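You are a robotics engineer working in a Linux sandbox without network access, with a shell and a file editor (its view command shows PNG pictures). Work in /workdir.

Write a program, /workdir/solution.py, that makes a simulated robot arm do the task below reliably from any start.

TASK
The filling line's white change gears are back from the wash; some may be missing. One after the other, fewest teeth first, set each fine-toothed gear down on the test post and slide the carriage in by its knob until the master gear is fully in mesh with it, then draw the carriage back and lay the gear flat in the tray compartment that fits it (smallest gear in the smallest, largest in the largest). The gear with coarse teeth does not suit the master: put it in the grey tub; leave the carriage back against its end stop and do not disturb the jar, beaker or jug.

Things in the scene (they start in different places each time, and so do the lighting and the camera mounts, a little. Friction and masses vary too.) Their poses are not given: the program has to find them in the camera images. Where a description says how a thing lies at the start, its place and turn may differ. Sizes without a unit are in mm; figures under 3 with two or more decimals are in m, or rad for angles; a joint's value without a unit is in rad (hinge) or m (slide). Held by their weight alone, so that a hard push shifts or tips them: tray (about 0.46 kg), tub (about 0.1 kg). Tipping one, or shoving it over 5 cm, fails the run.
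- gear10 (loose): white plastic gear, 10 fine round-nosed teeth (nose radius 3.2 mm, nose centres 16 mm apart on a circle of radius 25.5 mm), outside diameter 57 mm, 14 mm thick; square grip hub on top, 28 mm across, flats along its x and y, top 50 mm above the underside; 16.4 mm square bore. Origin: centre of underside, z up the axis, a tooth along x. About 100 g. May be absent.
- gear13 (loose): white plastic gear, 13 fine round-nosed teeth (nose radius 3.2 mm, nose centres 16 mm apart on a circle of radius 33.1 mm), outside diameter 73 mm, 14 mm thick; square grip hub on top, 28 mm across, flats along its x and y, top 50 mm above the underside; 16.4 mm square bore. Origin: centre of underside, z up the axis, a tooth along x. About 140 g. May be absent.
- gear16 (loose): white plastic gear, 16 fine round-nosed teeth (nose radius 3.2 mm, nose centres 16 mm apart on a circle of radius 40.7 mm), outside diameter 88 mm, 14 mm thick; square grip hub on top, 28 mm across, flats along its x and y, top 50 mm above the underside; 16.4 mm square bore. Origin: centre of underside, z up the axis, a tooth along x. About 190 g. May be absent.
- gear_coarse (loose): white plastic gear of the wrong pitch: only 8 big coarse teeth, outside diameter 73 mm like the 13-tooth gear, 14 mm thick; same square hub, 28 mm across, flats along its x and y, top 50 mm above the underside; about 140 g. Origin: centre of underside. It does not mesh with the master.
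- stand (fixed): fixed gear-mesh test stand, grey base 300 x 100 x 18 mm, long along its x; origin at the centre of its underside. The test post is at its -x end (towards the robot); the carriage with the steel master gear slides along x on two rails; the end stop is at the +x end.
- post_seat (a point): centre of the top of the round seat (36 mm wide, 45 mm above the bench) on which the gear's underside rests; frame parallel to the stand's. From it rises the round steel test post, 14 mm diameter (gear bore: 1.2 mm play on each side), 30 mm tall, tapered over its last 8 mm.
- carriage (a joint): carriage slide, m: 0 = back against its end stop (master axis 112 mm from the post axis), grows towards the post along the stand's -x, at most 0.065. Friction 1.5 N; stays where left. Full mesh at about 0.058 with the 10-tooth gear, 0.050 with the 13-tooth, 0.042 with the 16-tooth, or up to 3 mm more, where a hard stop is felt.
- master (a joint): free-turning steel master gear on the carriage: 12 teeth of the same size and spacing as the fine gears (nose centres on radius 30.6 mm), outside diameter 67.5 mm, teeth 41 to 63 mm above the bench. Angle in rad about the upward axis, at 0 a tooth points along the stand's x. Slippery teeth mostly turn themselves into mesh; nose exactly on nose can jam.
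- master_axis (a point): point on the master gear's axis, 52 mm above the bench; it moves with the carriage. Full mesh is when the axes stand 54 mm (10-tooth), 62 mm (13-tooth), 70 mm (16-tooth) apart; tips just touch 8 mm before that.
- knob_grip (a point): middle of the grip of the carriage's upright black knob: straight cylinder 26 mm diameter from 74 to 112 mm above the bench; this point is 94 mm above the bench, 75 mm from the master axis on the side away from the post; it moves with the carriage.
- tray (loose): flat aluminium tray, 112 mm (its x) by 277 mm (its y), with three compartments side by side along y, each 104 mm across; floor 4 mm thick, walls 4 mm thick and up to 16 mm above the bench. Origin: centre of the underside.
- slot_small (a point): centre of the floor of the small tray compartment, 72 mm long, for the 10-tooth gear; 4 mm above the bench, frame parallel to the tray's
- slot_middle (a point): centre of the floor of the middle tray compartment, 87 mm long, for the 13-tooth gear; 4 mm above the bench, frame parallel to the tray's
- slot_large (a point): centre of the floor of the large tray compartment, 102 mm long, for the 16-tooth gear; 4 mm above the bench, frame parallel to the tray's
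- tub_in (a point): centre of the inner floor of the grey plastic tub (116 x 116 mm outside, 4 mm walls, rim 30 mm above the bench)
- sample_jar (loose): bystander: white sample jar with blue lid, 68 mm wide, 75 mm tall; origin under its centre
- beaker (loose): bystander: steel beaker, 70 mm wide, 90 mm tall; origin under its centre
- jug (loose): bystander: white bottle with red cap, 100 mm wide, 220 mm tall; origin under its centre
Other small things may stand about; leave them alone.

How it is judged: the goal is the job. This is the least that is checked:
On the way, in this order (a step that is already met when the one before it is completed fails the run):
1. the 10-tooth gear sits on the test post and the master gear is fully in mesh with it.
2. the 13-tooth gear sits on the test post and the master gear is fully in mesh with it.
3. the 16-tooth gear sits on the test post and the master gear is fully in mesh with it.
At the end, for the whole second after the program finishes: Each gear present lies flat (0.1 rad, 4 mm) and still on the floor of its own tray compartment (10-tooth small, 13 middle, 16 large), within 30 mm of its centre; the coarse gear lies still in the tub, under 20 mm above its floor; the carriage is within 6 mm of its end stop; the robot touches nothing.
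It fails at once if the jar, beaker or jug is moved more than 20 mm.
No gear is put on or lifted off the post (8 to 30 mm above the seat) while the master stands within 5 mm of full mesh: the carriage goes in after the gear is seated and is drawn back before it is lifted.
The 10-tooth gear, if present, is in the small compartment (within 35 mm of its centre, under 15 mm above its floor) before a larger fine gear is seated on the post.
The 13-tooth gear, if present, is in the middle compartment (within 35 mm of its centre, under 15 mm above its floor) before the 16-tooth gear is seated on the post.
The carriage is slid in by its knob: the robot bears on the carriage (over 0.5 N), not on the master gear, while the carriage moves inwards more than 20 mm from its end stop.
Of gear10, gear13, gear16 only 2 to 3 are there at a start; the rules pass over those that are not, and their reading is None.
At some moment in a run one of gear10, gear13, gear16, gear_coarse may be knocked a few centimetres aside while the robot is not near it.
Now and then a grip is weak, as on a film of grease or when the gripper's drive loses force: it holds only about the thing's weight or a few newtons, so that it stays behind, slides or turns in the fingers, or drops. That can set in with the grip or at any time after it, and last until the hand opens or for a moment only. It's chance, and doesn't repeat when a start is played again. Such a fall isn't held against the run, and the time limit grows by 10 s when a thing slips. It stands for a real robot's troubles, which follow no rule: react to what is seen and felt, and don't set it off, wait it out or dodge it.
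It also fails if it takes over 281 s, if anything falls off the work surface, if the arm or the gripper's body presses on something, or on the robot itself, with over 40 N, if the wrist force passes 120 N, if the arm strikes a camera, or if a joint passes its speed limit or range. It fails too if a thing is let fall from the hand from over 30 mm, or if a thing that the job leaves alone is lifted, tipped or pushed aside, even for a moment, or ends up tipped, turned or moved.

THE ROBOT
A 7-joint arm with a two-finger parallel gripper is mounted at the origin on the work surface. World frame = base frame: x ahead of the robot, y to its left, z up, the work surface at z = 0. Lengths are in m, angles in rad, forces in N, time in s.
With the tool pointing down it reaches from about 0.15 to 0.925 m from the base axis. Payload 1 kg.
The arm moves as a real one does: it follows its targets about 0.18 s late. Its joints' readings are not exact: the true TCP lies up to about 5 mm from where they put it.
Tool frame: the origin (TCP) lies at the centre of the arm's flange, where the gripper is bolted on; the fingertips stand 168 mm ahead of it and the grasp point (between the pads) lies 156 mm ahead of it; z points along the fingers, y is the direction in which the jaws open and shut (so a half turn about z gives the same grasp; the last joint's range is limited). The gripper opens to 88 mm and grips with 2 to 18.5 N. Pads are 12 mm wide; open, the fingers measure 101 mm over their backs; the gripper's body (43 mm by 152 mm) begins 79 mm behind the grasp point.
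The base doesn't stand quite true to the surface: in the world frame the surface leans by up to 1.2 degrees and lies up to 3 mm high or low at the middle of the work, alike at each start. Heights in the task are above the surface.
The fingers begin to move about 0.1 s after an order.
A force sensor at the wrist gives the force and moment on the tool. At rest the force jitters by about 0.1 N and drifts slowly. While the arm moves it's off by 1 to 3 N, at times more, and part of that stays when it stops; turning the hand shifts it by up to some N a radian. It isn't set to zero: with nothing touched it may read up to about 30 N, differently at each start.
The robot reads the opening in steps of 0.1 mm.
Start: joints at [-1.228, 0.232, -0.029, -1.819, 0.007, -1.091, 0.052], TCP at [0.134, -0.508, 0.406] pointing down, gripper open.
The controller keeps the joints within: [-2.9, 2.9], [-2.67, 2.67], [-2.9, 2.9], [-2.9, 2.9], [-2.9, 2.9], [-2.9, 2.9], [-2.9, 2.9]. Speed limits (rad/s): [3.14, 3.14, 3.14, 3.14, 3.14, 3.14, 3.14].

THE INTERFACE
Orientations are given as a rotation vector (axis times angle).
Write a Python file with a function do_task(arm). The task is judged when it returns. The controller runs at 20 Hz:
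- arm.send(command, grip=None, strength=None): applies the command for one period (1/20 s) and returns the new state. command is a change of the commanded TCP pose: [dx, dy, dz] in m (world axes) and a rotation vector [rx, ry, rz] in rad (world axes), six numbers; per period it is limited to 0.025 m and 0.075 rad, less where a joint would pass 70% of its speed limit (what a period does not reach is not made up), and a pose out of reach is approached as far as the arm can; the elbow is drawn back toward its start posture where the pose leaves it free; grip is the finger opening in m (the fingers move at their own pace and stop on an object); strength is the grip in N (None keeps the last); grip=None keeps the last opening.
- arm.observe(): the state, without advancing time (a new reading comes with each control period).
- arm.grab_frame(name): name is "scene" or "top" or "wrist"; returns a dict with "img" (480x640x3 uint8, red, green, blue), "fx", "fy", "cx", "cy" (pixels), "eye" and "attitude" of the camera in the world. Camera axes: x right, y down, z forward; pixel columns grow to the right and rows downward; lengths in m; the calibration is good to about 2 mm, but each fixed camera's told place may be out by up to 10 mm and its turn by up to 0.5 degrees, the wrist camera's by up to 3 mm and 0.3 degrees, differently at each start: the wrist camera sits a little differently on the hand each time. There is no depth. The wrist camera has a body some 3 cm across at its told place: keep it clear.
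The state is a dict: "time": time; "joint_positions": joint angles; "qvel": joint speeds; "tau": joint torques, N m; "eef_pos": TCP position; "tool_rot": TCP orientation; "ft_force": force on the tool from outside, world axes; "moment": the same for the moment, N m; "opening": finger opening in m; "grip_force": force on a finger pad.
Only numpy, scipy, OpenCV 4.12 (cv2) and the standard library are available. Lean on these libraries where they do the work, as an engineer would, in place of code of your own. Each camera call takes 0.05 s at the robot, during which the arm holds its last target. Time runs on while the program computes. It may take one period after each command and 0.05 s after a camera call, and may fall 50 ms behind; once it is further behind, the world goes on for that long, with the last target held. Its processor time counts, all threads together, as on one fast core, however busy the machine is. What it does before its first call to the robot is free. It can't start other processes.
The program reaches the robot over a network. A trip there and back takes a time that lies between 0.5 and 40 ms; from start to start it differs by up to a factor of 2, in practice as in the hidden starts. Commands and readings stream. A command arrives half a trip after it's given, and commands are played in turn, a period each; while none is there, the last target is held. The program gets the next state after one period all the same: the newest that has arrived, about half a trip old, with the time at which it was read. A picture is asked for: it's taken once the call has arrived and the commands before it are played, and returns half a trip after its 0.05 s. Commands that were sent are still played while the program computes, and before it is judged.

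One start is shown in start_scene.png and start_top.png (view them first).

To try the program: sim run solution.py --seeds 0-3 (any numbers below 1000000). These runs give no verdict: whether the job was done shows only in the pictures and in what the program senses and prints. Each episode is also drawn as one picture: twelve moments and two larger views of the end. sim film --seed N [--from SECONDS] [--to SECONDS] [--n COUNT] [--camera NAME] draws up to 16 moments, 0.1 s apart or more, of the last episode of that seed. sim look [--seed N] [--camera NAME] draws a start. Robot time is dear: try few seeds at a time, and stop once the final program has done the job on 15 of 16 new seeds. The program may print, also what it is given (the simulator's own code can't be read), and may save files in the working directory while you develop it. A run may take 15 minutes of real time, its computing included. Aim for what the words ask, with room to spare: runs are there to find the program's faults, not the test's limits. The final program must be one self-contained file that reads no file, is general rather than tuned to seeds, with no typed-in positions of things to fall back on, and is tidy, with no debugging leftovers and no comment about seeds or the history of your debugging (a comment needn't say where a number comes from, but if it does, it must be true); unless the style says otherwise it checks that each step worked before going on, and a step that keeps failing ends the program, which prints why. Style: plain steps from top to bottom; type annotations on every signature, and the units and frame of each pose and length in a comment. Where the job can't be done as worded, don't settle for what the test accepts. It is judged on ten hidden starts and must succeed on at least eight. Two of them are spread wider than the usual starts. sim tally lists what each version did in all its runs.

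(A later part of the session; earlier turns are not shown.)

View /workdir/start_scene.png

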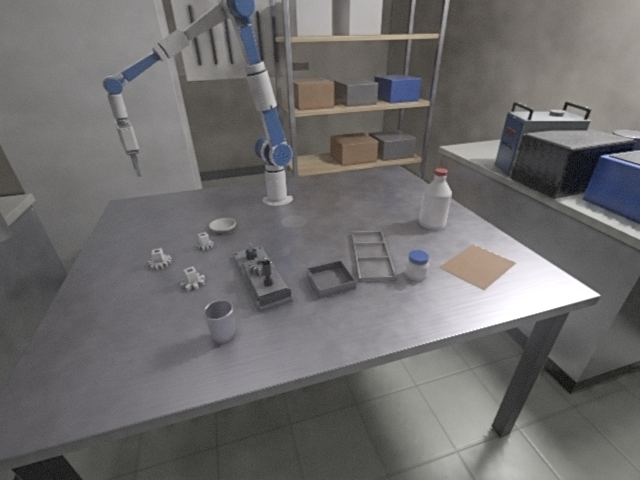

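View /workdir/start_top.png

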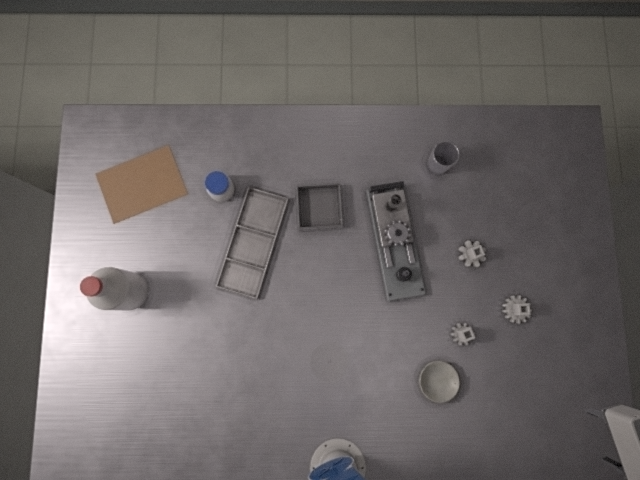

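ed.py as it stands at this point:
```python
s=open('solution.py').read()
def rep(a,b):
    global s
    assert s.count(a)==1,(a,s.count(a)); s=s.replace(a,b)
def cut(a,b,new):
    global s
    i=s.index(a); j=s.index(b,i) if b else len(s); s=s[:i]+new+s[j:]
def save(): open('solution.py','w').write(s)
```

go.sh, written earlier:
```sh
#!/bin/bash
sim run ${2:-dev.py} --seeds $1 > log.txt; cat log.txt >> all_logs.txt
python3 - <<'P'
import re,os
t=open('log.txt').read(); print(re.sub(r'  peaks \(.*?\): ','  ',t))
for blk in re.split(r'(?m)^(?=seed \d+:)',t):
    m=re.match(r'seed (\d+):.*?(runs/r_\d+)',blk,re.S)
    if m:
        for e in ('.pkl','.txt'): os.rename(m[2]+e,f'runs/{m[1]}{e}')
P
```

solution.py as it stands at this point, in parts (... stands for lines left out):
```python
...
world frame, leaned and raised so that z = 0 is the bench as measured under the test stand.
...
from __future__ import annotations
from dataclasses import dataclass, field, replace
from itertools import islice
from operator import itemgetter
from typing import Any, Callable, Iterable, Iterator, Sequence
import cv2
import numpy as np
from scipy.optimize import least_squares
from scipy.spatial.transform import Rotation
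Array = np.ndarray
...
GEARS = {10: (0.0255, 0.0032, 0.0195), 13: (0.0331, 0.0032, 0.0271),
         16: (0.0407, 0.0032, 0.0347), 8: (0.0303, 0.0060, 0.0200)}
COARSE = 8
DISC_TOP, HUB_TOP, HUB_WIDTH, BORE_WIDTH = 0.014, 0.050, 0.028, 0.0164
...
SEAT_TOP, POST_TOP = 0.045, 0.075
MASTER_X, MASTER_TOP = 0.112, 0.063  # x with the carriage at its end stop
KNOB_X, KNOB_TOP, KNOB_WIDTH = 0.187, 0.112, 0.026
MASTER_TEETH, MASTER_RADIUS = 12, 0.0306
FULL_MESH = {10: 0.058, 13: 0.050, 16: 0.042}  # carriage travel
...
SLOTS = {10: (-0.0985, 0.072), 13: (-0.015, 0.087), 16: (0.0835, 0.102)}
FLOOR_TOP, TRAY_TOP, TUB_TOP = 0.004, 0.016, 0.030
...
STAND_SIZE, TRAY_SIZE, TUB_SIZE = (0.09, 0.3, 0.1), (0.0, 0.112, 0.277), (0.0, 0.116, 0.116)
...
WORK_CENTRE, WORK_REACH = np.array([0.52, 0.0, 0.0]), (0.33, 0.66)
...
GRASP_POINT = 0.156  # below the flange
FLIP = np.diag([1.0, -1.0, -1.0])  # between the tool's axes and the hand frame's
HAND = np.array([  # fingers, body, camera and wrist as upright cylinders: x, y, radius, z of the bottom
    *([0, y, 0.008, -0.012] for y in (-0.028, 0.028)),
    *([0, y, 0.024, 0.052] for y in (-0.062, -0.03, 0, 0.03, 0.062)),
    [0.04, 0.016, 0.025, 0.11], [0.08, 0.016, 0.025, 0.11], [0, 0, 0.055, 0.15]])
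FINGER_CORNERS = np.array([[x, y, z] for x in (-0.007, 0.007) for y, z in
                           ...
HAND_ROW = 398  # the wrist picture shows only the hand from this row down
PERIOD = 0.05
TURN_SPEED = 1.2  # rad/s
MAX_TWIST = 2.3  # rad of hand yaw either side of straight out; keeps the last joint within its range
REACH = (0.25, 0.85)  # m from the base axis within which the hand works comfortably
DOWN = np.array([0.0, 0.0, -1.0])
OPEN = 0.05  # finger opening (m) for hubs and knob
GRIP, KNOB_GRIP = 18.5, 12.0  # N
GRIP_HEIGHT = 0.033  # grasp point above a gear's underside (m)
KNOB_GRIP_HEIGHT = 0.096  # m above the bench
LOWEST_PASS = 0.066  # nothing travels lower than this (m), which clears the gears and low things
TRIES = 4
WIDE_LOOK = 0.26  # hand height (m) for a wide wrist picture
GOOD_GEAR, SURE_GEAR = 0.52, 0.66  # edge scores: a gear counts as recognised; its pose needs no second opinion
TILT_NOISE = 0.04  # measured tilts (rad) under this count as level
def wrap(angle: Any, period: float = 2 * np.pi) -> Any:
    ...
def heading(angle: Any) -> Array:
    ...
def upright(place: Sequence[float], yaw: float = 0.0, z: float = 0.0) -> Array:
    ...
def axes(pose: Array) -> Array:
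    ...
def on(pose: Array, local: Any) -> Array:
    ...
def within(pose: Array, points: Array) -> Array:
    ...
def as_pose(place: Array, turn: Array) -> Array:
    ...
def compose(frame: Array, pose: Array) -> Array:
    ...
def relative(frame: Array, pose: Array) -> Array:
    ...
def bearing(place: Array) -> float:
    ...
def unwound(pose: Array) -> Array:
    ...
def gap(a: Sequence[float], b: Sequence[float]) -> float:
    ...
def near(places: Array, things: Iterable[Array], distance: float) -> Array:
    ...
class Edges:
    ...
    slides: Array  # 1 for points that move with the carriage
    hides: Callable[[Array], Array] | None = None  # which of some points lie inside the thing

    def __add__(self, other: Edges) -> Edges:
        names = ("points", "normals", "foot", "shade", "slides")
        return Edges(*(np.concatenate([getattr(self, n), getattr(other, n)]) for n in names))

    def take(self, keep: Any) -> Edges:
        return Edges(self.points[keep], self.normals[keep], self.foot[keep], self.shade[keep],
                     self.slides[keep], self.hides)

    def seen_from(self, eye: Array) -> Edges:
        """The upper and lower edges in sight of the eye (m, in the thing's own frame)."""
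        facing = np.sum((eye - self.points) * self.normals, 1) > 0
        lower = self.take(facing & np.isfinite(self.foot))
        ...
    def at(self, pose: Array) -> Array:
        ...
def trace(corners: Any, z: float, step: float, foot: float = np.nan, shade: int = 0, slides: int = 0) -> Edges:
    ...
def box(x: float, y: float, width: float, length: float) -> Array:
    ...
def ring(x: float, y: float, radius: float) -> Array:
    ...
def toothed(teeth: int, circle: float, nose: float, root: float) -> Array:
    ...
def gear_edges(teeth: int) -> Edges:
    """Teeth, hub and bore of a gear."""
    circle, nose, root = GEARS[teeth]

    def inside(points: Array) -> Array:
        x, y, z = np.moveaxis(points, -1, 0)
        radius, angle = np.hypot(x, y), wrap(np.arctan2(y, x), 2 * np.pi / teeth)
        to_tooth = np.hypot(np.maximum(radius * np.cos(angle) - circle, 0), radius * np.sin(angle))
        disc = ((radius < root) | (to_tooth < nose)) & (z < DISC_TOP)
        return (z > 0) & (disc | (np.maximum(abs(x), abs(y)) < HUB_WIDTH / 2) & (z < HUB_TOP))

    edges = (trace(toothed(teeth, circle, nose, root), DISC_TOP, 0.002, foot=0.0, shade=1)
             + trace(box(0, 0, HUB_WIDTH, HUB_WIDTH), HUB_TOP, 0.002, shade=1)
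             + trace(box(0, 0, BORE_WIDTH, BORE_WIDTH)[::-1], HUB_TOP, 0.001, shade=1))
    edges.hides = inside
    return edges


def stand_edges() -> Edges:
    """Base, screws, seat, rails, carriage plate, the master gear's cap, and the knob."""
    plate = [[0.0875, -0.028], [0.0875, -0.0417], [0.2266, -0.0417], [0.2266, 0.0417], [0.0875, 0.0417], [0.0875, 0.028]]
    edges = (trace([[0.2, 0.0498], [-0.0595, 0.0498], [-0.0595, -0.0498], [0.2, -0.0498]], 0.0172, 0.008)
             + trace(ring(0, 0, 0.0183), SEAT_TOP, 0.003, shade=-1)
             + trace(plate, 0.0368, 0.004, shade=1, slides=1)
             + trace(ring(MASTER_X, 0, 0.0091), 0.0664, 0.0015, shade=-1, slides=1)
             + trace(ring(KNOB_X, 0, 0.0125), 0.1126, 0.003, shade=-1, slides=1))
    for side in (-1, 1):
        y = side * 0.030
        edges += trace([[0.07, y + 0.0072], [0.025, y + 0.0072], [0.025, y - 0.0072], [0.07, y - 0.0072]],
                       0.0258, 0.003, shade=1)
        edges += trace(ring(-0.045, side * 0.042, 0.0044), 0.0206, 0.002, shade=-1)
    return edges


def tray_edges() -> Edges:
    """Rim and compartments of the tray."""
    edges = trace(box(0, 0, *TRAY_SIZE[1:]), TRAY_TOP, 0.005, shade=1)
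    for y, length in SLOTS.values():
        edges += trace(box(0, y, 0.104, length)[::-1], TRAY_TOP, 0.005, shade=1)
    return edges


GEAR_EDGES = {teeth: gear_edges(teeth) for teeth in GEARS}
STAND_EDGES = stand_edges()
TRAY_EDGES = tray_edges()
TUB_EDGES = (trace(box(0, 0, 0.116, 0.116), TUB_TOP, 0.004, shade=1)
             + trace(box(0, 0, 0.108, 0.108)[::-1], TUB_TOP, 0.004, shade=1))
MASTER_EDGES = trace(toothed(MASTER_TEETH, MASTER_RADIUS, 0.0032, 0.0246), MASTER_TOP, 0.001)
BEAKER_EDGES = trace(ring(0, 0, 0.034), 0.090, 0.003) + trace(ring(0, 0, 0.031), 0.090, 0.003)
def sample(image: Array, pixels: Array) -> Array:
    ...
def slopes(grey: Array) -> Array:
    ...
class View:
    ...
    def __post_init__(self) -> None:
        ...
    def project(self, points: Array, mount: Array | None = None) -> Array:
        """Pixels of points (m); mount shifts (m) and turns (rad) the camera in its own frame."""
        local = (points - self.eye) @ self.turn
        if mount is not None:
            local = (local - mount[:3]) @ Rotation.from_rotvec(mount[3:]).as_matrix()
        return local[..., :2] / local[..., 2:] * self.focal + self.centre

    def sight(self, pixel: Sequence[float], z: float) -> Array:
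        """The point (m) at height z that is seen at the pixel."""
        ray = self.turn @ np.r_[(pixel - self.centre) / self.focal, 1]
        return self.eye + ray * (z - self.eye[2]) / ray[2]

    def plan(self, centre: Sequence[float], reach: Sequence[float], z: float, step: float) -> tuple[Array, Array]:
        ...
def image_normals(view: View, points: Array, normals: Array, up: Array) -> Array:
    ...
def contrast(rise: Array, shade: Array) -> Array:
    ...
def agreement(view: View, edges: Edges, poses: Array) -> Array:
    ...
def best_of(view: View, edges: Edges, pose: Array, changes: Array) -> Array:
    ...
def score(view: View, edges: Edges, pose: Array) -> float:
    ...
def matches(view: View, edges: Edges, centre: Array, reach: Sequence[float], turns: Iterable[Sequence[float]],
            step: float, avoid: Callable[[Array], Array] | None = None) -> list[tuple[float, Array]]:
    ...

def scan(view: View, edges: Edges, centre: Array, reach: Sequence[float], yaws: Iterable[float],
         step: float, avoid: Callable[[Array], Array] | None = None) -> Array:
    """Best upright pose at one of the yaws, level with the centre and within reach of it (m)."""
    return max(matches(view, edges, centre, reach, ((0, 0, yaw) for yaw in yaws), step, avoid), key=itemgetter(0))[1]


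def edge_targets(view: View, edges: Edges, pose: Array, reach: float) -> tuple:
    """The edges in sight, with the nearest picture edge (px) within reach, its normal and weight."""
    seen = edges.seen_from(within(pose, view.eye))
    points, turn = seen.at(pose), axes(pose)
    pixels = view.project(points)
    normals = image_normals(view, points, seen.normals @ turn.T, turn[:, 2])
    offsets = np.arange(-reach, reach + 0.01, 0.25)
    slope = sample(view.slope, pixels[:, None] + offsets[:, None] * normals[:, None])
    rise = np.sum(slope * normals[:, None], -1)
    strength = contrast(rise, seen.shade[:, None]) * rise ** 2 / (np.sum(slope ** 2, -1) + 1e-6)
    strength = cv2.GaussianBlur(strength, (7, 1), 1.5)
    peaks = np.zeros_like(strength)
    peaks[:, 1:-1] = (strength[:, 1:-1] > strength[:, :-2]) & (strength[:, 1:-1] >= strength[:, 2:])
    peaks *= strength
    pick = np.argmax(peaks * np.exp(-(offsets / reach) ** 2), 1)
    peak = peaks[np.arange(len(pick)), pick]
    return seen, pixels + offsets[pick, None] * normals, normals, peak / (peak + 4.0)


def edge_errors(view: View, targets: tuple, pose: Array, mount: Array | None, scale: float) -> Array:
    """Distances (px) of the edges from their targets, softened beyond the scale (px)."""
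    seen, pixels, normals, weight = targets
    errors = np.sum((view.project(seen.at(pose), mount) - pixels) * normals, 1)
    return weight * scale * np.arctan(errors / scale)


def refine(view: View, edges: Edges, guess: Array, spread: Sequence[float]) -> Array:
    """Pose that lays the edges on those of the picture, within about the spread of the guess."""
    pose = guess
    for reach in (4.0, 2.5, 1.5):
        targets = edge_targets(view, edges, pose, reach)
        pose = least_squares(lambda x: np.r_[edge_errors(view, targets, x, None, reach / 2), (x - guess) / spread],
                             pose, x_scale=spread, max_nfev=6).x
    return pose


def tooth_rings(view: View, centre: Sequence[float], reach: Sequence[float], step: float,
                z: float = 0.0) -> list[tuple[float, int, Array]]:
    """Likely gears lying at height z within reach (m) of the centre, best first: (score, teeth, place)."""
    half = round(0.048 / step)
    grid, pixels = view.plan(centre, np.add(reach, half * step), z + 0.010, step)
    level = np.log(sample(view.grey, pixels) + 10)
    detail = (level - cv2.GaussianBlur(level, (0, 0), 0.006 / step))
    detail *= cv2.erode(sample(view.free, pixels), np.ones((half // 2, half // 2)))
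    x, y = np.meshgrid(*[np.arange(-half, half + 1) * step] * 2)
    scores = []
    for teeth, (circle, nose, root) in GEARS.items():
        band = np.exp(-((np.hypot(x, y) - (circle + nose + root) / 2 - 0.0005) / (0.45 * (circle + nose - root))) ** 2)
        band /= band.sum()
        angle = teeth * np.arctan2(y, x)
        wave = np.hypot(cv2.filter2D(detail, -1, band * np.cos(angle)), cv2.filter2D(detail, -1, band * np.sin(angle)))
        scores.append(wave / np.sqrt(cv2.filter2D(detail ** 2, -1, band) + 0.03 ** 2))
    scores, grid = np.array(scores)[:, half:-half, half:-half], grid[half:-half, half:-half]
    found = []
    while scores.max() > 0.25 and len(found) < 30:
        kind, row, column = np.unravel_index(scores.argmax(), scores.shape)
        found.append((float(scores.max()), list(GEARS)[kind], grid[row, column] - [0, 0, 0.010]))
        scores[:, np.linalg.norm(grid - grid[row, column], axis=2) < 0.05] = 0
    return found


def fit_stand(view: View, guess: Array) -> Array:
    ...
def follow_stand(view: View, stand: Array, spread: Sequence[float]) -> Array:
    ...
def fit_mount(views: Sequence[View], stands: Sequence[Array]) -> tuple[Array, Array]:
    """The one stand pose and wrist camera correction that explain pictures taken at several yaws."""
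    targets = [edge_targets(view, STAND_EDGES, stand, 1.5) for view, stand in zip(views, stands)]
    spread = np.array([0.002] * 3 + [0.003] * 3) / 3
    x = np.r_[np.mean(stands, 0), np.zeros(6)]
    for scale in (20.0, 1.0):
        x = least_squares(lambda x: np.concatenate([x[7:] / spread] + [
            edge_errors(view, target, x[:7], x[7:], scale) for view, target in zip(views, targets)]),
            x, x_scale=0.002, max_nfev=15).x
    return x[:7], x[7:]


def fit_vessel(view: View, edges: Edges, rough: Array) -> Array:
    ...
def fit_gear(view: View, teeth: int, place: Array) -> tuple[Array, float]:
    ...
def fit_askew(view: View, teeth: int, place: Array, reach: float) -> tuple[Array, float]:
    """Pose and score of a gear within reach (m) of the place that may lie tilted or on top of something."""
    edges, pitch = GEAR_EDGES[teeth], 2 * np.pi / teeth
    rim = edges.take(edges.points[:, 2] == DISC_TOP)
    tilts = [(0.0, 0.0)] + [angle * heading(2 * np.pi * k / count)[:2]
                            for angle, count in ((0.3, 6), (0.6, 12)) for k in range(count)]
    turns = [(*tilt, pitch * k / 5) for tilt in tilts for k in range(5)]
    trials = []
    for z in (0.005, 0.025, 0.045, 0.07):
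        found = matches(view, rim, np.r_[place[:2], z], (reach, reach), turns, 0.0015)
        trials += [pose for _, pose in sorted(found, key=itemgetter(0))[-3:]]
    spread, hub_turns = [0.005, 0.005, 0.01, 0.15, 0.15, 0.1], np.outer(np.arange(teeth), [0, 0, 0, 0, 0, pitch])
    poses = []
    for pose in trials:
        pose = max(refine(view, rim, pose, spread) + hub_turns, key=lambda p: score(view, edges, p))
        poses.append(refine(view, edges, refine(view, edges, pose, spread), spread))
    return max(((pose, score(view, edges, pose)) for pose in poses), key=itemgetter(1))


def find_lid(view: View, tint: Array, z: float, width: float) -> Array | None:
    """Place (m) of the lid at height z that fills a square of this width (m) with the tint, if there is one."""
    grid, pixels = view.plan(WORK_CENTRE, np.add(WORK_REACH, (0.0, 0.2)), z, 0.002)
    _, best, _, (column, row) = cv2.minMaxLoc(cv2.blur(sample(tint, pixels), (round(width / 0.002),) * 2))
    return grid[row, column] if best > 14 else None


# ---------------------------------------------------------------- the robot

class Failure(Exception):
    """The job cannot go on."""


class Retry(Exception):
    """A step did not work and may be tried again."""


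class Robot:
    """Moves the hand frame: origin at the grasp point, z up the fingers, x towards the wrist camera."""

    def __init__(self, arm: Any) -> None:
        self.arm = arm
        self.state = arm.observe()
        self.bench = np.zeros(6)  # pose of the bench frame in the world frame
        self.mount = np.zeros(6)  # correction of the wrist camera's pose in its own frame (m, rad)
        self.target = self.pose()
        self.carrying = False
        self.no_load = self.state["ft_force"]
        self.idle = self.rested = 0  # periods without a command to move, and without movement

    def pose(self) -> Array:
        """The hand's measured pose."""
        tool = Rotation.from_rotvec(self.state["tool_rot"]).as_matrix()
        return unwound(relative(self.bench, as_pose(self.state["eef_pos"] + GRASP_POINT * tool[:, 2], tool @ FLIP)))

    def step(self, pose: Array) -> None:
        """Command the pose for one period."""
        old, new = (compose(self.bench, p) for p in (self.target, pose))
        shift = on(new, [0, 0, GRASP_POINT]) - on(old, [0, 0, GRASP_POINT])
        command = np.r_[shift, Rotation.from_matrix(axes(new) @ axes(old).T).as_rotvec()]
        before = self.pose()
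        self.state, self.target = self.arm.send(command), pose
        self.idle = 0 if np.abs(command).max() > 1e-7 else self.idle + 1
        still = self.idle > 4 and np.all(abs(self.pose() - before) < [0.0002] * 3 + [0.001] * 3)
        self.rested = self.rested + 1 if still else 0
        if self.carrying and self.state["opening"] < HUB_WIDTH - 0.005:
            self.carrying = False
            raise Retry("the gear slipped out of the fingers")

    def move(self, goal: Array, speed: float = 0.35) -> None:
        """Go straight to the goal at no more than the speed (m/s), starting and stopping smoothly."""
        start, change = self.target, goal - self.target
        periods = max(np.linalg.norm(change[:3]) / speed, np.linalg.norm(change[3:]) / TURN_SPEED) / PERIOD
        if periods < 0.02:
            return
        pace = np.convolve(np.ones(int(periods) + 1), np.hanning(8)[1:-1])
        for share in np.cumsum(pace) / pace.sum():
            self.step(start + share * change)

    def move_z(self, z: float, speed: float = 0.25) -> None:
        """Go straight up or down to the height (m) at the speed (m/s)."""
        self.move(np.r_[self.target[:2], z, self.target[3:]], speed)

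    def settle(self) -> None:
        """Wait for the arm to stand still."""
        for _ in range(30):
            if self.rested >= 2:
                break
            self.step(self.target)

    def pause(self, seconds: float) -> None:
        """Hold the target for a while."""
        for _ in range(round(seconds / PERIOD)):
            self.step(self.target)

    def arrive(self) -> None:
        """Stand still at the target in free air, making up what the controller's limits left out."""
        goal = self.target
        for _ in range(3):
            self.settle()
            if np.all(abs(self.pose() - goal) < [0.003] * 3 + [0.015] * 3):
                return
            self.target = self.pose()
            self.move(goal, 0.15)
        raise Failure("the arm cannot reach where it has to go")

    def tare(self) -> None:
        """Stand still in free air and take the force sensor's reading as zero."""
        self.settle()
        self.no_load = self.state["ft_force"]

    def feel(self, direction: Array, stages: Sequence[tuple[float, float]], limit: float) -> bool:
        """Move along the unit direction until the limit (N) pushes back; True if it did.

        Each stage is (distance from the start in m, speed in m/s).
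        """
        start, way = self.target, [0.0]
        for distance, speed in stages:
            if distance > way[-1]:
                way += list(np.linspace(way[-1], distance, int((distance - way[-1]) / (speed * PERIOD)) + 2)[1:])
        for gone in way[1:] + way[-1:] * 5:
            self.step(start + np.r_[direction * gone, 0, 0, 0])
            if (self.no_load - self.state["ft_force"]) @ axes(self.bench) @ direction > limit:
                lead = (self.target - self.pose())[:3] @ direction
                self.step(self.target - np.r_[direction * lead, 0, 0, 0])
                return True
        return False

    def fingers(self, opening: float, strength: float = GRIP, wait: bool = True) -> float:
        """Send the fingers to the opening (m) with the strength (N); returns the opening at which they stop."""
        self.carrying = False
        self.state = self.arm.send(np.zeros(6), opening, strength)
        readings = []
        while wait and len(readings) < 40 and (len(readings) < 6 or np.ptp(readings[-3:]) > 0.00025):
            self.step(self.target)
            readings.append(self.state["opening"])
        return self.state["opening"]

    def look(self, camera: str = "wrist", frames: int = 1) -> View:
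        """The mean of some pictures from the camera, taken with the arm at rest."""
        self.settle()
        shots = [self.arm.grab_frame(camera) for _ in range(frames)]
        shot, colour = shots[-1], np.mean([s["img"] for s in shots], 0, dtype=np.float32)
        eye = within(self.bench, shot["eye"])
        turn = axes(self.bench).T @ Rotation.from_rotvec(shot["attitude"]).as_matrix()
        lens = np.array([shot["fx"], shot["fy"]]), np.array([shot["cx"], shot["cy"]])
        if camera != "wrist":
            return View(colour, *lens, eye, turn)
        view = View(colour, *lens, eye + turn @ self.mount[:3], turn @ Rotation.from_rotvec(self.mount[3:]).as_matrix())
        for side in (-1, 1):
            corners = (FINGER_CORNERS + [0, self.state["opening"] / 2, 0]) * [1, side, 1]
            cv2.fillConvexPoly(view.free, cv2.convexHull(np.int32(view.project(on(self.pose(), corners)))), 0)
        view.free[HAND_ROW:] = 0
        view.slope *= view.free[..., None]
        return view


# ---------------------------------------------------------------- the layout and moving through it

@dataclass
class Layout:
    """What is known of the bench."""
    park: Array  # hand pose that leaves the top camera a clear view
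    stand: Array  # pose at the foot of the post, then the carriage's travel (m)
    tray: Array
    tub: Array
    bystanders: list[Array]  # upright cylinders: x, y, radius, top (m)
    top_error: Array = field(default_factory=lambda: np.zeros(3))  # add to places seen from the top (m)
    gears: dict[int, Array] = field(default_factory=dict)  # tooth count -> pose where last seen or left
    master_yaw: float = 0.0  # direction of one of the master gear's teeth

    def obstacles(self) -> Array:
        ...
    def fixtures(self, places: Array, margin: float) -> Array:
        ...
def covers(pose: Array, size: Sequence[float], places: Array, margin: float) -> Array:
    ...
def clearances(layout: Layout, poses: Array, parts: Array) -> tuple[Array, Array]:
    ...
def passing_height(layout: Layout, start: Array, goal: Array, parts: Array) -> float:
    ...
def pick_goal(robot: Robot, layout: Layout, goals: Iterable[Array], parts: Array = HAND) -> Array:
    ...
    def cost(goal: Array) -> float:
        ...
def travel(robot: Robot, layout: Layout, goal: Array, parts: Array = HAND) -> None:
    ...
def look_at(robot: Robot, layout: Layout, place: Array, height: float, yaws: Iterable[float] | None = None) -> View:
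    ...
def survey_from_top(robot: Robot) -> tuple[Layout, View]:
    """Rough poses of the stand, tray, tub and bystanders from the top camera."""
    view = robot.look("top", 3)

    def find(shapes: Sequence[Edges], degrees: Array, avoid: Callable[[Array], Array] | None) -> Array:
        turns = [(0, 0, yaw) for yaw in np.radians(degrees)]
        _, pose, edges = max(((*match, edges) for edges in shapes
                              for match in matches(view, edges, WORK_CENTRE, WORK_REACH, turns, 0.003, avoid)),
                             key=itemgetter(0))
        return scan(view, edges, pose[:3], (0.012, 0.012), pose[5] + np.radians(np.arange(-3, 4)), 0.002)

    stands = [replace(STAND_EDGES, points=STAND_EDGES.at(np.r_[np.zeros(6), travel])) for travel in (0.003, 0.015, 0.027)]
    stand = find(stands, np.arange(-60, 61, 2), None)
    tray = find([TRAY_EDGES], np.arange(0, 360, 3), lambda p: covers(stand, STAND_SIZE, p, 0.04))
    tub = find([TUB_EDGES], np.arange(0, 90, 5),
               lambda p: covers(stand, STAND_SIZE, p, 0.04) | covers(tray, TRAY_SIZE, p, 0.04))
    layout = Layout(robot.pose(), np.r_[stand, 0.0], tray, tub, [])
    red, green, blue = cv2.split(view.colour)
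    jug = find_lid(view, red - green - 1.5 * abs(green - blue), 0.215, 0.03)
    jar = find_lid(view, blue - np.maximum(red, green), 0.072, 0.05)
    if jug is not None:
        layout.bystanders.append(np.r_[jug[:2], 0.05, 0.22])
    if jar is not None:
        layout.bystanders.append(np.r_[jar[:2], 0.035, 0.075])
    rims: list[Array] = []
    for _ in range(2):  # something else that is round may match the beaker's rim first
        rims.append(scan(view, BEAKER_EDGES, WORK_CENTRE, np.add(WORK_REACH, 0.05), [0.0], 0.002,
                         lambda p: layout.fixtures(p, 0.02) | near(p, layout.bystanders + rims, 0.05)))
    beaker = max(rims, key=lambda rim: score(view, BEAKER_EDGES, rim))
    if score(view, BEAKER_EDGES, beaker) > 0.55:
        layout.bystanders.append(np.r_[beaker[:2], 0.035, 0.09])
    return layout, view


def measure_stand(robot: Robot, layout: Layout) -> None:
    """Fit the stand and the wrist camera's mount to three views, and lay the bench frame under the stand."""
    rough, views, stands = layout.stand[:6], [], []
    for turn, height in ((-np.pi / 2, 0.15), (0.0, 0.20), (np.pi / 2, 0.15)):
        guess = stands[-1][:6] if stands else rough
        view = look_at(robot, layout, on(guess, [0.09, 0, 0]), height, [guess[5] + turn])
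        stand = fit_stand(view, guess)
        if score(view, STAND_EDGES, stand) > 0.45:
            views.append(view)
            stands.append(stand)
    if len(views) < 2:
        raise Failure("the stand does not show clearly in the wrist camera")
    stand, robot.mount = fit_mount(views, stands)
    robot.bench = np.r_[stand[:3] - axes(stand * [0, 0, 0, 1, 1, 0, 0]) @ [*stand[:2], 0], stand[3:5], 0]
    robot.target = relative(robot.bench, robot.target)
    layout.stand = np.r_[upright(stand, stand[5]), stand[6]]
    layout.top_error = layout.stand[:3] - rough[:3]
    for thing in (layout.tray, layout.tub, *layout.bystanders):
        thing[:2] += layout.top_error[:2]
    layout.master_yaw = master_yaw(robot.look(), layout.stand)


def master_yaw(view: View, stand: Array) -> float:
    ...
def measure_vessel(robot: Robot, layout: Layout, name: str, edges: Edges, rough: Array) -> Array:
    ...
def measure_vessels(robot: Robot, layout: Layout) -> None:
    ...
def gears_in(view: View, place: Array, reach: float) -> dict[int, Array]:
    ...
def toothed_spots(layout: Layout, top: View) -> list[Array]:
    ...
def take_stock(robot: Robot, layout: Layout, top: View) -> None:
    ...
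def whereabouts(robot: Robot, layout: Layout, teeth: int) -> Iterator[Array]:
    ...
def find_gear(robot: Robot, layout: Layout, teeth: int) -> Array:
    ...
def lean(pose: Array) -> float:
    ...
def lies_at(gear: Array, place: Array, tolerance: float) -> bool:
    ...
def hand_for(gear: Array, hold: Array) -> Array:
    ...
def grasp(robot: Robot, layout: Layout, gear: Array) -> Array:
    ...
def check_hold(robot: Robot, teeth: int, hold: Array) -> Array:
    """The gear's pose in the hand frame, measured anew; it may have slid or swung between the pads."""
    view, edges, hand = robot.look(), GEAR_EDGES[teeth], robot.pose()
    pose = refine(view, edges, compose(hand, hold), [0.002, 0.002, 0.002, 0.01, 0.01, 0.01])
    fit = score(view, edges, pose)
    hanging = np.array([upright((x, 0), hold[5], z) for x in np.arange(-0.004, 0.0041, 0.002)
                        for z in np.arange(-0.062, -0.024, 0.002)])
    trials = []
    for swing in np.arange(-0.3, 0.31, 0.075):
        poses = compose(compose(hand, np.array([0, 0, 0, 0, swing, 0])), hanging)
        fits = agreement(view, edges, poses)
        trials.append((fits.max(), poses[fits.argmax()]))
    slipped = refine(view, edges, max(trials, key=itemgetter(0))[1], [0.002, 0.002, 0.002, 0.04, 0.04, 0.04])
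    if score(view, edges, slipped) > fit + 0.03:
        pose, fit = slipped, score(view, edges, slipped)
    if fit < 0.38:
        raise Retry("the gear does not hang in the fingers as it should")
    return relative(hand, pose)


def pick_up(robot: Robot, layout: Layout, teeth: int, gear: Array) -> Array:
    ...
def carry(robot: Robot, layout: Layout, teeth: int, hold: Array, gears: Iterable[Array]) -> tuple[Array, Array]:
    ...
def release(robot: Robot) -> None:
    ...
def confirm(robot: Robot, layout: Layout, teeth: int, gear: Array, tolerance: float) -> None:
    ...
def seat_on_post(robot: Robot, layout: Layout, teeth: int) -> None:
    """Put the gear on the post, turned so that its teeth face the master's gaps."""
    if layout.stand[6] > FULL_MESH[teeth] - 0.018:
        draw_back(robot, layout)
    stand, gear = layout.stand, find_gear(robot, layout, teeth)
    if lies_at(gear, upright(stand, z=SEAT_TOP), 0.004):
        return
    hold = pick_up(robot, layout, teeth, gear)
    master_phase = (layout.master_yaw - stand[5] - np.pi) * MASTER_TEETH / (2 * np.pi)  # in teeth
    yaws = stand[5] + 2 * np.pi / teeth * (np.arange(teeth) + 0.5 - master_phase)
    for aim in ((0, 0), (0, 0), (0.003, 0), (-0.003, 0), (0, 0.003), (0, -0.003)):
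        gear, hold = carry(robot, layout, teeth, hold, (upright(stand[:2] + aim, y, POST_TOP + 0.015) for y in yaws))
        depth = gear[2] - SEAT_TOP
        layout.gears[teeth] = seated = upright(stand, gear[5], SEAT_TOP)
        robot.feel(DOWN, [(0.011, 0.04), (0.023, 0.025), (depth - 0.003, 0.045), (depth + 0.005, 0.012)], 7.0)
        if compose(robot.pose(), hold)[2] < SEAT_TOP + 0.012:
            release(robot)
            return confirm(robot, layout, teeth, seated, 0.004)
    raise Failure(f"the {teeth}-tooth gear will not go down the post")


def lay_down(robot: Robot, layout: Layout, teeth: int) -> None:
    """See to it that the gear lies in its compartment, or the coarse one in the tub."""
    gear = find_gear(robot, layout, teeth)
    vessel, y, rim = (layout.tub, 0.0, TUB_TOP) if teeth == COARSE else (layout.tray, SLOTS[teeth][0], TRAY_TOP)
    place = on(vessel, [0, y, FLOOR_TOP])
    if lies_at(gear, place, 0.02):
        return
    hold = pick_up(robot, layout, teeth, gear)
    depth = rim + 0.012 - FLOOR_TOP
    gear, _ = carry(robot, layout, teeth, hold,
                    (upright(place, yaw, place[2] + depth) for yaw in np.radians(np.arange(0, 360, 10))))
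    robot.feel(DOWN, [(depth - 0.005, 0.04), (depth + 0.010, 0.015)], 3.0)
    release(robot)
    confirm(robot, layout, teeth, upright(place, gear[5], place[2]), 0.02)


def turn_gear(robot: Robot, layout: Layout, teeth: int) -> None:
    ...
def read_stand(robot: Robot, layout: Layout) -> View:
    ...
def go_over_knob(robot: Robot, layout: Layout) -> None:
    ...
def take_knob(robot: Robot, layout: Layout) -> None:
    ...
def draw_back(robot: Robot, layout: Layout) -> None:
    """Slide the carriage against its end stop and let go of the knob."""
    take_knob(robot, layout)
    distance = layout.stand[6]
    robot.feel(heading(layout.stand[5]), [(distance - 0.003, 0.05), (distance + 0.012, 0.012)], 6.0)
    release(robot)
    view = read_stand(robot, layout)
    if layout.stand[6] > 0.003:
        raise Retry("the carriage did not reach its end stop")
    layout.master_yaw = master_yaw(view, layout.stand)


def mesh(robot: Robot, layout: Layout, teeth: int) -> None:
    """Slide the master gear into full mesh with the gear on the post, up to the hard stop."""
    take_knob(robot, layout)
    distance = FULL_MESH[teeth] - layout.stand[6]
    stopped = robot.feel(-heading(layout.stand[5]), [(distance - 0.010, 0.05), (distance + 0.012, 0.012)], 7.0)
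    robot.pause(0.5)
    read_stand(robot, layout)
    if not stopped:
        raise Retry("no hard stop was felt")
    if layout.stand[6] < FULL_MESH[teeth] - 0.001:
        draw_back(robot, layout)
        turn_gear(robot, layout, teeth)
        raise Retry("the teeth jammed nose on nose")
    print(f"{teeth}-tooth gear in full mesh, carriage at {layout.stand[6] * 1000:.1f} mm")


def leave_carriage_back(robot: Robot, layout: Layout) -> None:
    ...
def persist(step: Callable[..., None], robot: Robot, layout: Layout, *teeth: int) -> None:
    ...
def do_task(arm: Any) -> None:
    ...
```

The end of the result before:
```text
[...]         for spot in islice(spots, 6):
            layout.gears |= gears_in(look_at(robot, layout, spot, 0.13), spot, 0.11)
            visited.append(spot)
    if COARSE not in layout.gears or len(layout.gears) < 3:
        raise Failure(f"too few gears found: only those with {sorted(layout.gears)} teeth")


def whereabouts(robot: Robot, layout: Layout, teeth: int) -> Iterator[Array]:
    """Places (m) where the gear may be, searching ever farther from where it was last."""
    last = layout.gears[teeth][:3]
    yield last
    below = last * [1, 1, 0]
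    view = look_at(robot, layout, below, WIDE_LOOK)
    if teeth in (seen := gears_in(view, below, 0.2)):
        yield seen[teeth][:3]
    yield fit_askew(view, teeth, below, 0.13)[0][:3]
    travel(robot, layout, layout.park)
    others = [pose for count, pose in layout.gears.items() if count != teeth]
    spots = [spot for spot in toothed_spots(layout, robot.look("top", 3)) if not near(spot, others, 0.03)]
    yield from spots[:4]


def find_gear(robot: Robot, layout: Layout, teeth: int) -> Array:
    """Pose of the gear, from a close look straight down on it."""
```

```bash
cd /workdir; python3 - <<'E'
from ed import *
cut('    def sight(','    def plan(','')
rep('''    robot.feel(DOWN, [(depth - 0.005, 0.04), (depth + 0.010, 0.015)], 3.0)
''','''    robot.feel(DOWN, [(depth - 0.005, 0.04)], 7.0)
    robot.feel(DOWN, [(0.015, 0.015)], 3.0)
''')
rep('    depth = rim + 0.012 - FLOOR_TOP\n','    depth = rim + 0.012 - FLOOR_TOP  # m from where the gear hovers down to the floor\n')
rep('        depth = gear[2] - SEAT_TOP\n','        depth = gear[2] - SEAT_TOP  # m; the way down is slowest at the taper and at the seat\n')
rep('''    for aim in ((0, 0), (0, 0), (0.003, 0), (-0.003, 0), (0, 0.003), (0, -0.003)):
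''','''    for aim in ((0, 0), (0, 0), (0.003, 0), (-0.003, 0), (0, 0.003), (0, -0.003)):  # m off the post's axis
''')
rep('''    if layout.stand[6] > FULL_MESH[teeth] - 0.018:
''','''    if layout.stand[6] > FULL_MESH[teeth] - 0.018:  # the tooth tips would be under 10 mm apart
''')
rep('''    robot.bench = np.r_[stand[:3] - axes(stand * [0, 0, 0, 1, 1, 0, 0]) @ [*stand[:2], 0], stand[3:5], 0]
''','''    tilt = stand[:6] * [0, 0, 0, 1, 1, 0]
    robot.bench = np.r_[stand[:3] - on(tilt, [*stand[:2], 0]), tilt[3:]]  # in the world frame; keeps the post's x, y
''')
rep('''    stands = [replace(STAND_EDGES, points=STAND_EDGES.at(np.r_[np.zeros(6), travel])) for travel in (0.003, 0.015, 0.027)]
''','''    stands = [replace(STAND_EDGES, points=STAND_EDGES.at(np.r_[np.zeros(6), slid]))
              for slid in (0.003, 0.015, 0.027)]  # the carriage need not start at its end stop (m)
''')
rep('''    plate = [[0.0875, -0.028], [0.0875, -0.0417], [0.2266, -0.0417], [0.2266, 0.0417], [0.0875, 0.0417], [0.0875, 0.028]]
''','''    plate = [[0.0875, -0.028], [0.0875, -0.0417], [0.2266, -0.0417],
             [0.2266, 0.0417], [0.0875, 0.0417], [0.0875, 0.028]]
''')
rep('''"""Base, screws, seat, rails, carriage plate, the master gear's cap, and the knob."""''','''"""Base, seat, carriage plate, master gear's cap, knob, rails and screws (m in the stand's axes, from the post)."""''')
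rep('"""Teeth, hub and bore of a gear."""','"""Teeth, hub and bore of a gear (m in its own frame)."""')
rep('"""Rim and compartments of the tray."""','"""Rim and compartments of the tray (m in its own frame)."""')
rep('GEAR_EDGES = {teeth','# The things as the cameras see them, m in their own frames.\nGEAR_EDGES = {teeth')
rep('''    tray: Array
    tub: Array
''','''    tray: Array  # pose of the centre of the underside
    tub: Array  # pose of the centre of the underside
''')
rep('# direction of one of the master gear\'s teeth\n','# direction (rad) of one of the master gear\'s teeth\n')
rep('''        self.carrying = False
        self.no_load = self.state["ft_force"]
''','''        self.carrying = False  # while set, every period checks that the hub is still between the pads
        self.no_load = self.state["ft_force"]  # N, world axes
''')
rep('self.target = self.pose()\n        self.carrying','self.target = self.pose()  # the commanded pose\n        self.carrying')
rep('TRIES = 4\n','TRIES = 4  # of each step\n')
rep('"""Pose that lays the edges on those of the picture, within about the spread of the guess."""','"""Pose that lays the edges on those of the picture, within about the spread (m, rad) of the guess."""')
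rep('''    for reach in (4.0, 2.5, 1.5):
''','''    for reach in (4.0, 2.5, 1.5):  # px
''')
rep('''    spread = np.array([0.002] * 3 + [0.003] * 3) / 3
''','''    spread = np.array([0.0007] * 3 + [0.001] * 3)  # mount error (m, rad) that weighs as much as 1 px of misfit
''')
rep('''    for z in (0.005, 0.025, 0.045, 0.07):
''','''    for z in (0.005, 0.025, 0.045, 0.07):  # m, heights of the underside
''')
rep('''    trials = []
    for swing in np.arange(-0.3, 0.31, 0.075):
''','''    trials = []
    for swing in np.arange(-0.3, 0.31, 0.075):  # rad about the line between the pads
''')
rep("np.arange(-0.062, -0.024, 0.002)])\n","np.arange(-0.062, -0.024, 0.002)])  # m in the hand frame\n")
rep('''    distance = layout.stand[6]
''','''    distance = layout.stand[6]  # m along the stand's +x
''')
rep('''    distance = FULL_MESH[teeth] - layout.stand[6]
''','''    distance = FULL_MESH[teeth] - layout.stand[6]  # m along the stand's -x
''')
rep('''    def take(self, keep: Any) -> Edges:
''','''    def take(self, keep: Any) -> Edges:
        """A copy with only the points that the mask keeps."""
''')
rep("detail = (level - cv2.GaussianBlur(level, (0, 0), 0.006 / step))","detail = level - cv2.GaussianBlur(level, (0, 0), 0.006 / step)")
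rep('''best first: (score, teeth, place)."""''','''best first: (score, teeth, place).

    The score is the share of the brightness on a gear's ring of teeth that repeats once per tooth.
    """''')
rep('reach: float) -> tuple:','reach: float) -> tuple[Edges, Array, Array, Array]:')
rep('def edge_errors(view: View, targets: tuple, pose: Array, mount: Array | None, scale: float)','def edge_errors(view: View, targets: tuple[Edges, Array, Array, Array], pose: Array, mount: Array | None,\n                scale: float)')
save()
E
awk 'length>120{print FILENAME": "FNR}' solution.py; python3 -m pyflakes solution.py 2>&1 | head; md5sum solution.py; ./go.sh 100-107 solution.py | grep -v printed
```

```text
2b0ba7a3c9a0339f977ecf66ca23606d  solution.py
seed 100: ran (166.51 s, 9.57 s of it while the program computed)
  {'wrist_N': 14.35, 'joint_speed': 0.4}
    fine gears present: [10, 13, 16]
    10-tooth gear in full mesh, carriage at 61.0 mm
    13-tooth gear in full mesh, carriage at 53.7 mm
    83 s, lay_down: the gear slipped out of the fingers
    93 s, lay_down: the gear slipped out of the fingers
    16-tooth gear in full mesh, carriage at 46.4 mm
    done: every gear was seen in its place and the carriage at its end stop
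seed 101: ran (134.35 s, 8.03 s of it while the program computed)
  {'wrist_N': 15.56, 'joint_speed': 0.51}
    fine gears present: [10, 13]
    10-tooth gear in full mesh, carriage at 61.1 mm
    13-tooth gear in full mesh, carriage at 54.4 mm
    done: every gear was seen in its place and the carriage at its end stop
seed 102: ran (151.17 s, 10.35 s of it while the program computed)
  {'wrist_N': 17.08, 'joint_speed': 0.45}
    fine gears present: [10, 13, 16]
    10-tooth gear in full mesh, carriage at 59.4 mm
    13-tooth gear in full mesh, carriage at 51.7 mm
    16-tooth gear in full mesh, carriage at 44.3 mm
    done: every gear was seen in its place and the carriage at its end stop
seed 103: ran (151.26 s, 9.69 s of it while the program computed)
  {'wrist_N': 23.98, 'joint_speed': 0.4}
    fine gears present: [10, 13, 16]
    10-tooth gear in full mesh, carriage at 60.7 mm
    13-tooth gear in full mesh, carriage at 54.2 mm
    16-tooth gear in full mesh, carriage at 47.2 mm
    done: every gear was seen in its place and the carriage at its end stop
seed 104: ran (187.03 s, 22.45 s of it while the program computed)
  {'wrist_N': 22.44, 'joint_speed': 0.41}
    fine gears present: [10, 13, 16]
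    10-tooth gear in full mesh, carriage at 60.7 mm
    48 s, lay_down: the gear slipped out of the fingers
    13-tooth gear in full mesh, carriage at 54.5 mm
    16-tooth gear in full mesh, carriage at 46.4 mm
    stopped: the 10-tooth gear is not to be found with its hub up
seed 105: ran (126.39 s, 10.16 s of it while the program computed)
  {'wrist_N': 13.41, 'joint_speed': 0.42}
    fine gears present: [13, 16]
    13-tooth gear in full mesh, carriage at 54.6 mm
    16-tooth gear in full mesh, carriage at 46.6 mm
    done: every gear was seen in its place and the carriage at its end stop
seed 106: ran (133.97 s, 7.85 s of it while the program computed)
  {'wrist_N': 16.52, 'joint_speed': 0.4}
    fine gears present: [10, 13]
    10-tooth gear in full mesh, carriage at 60.1 mm
    13-tooth gear in full mesh, carriage at 53.5 mm
    done: every gear was seen in its place and the carriage at its end stop
seed 107: ran (150.58 s, 7.68 s of it while the program computed)
  {'wrist_N': 27.21, 'joint_speed': 0.43}
    fine gears present: [10, 13, 16]
    10-tooth gear in full mesh, carriage at 60.9 mm
    13-tooth gear in full mesh, carriage at 53.7 mm
    16-tooth gear in full mesh, carriage at 46.2 mm
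    done: every gear was seen in its place and the carriage at its end stop
seed 100 drawn, picture: /workdir/pics/film_61_100.png
seed 101 drawn, picture: /workdir/pics/film_61_101.png
seed 102 drawn, picture: /workdir/pics/film_61_102.png
seed 103 drawn, picture: /workdir/pics/film_61_103.png
seed 104 drawn, picture: /workdir/pics/film_61_104.png
seed 105 drawn, picture: /workdir/pics/film_61_105.png
seed 106 drawn, picture: /workdir/pics/film_61_106.png
seed 107 drawn, picture: /workdir/pics/film_61_107.png
8 run
```

View /workdir/pics/film_61_104.png

```bash
cd /workdir; sim film --seed 104 --from 148 --to 172 --n 16 --camera wrist; sim film --seed 100 --from 81 --to 103 --n 16 --camera wrist
```

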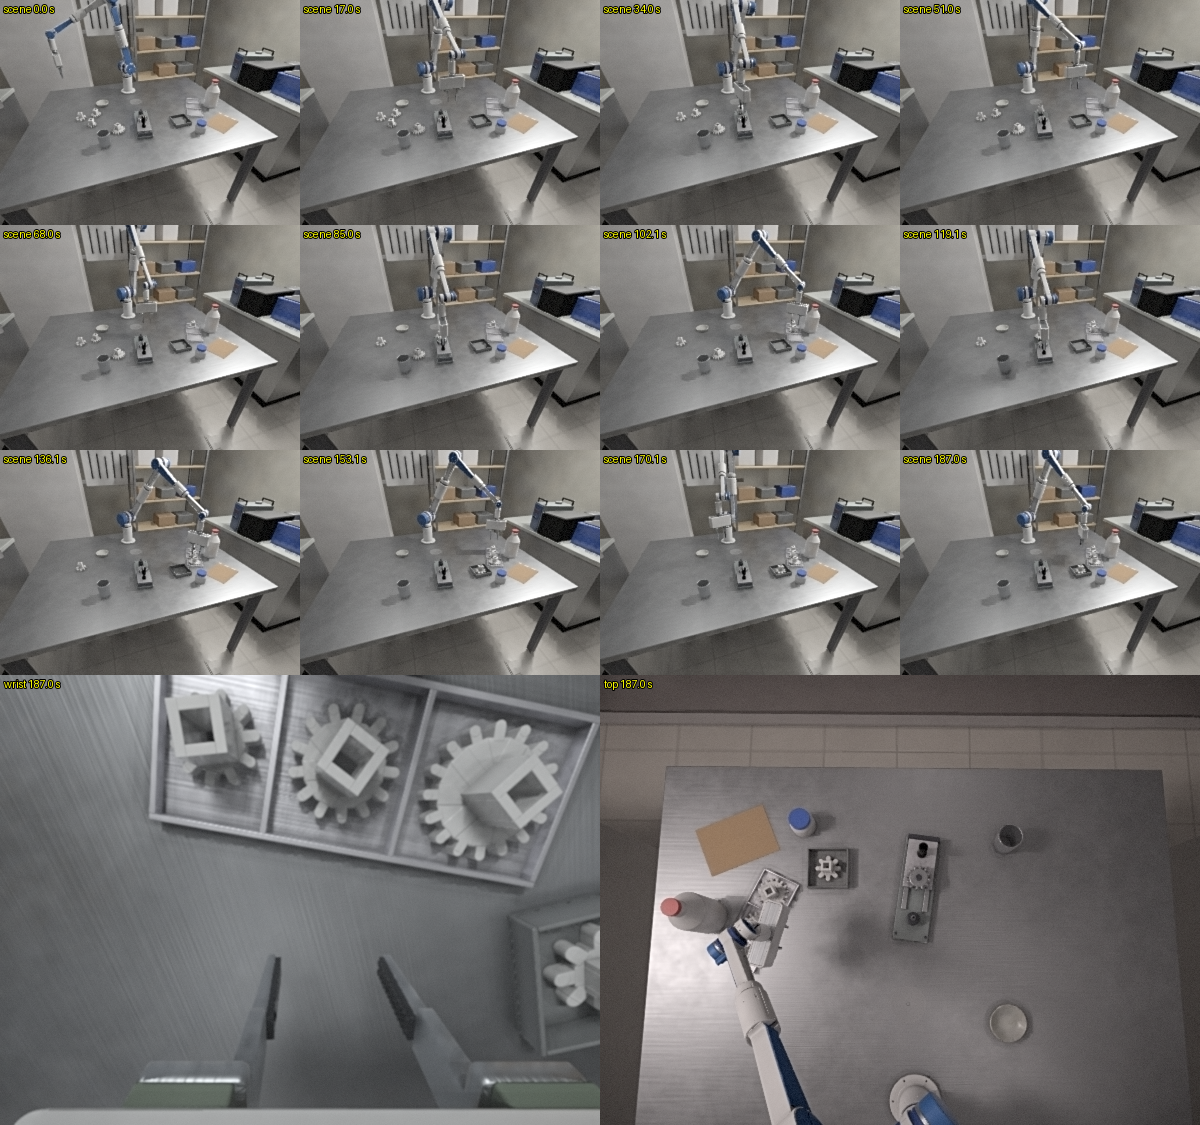

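```text
picture: /workdir/pics/part_3_104.png
picture: /workdir/pics/part_4_100.png
```

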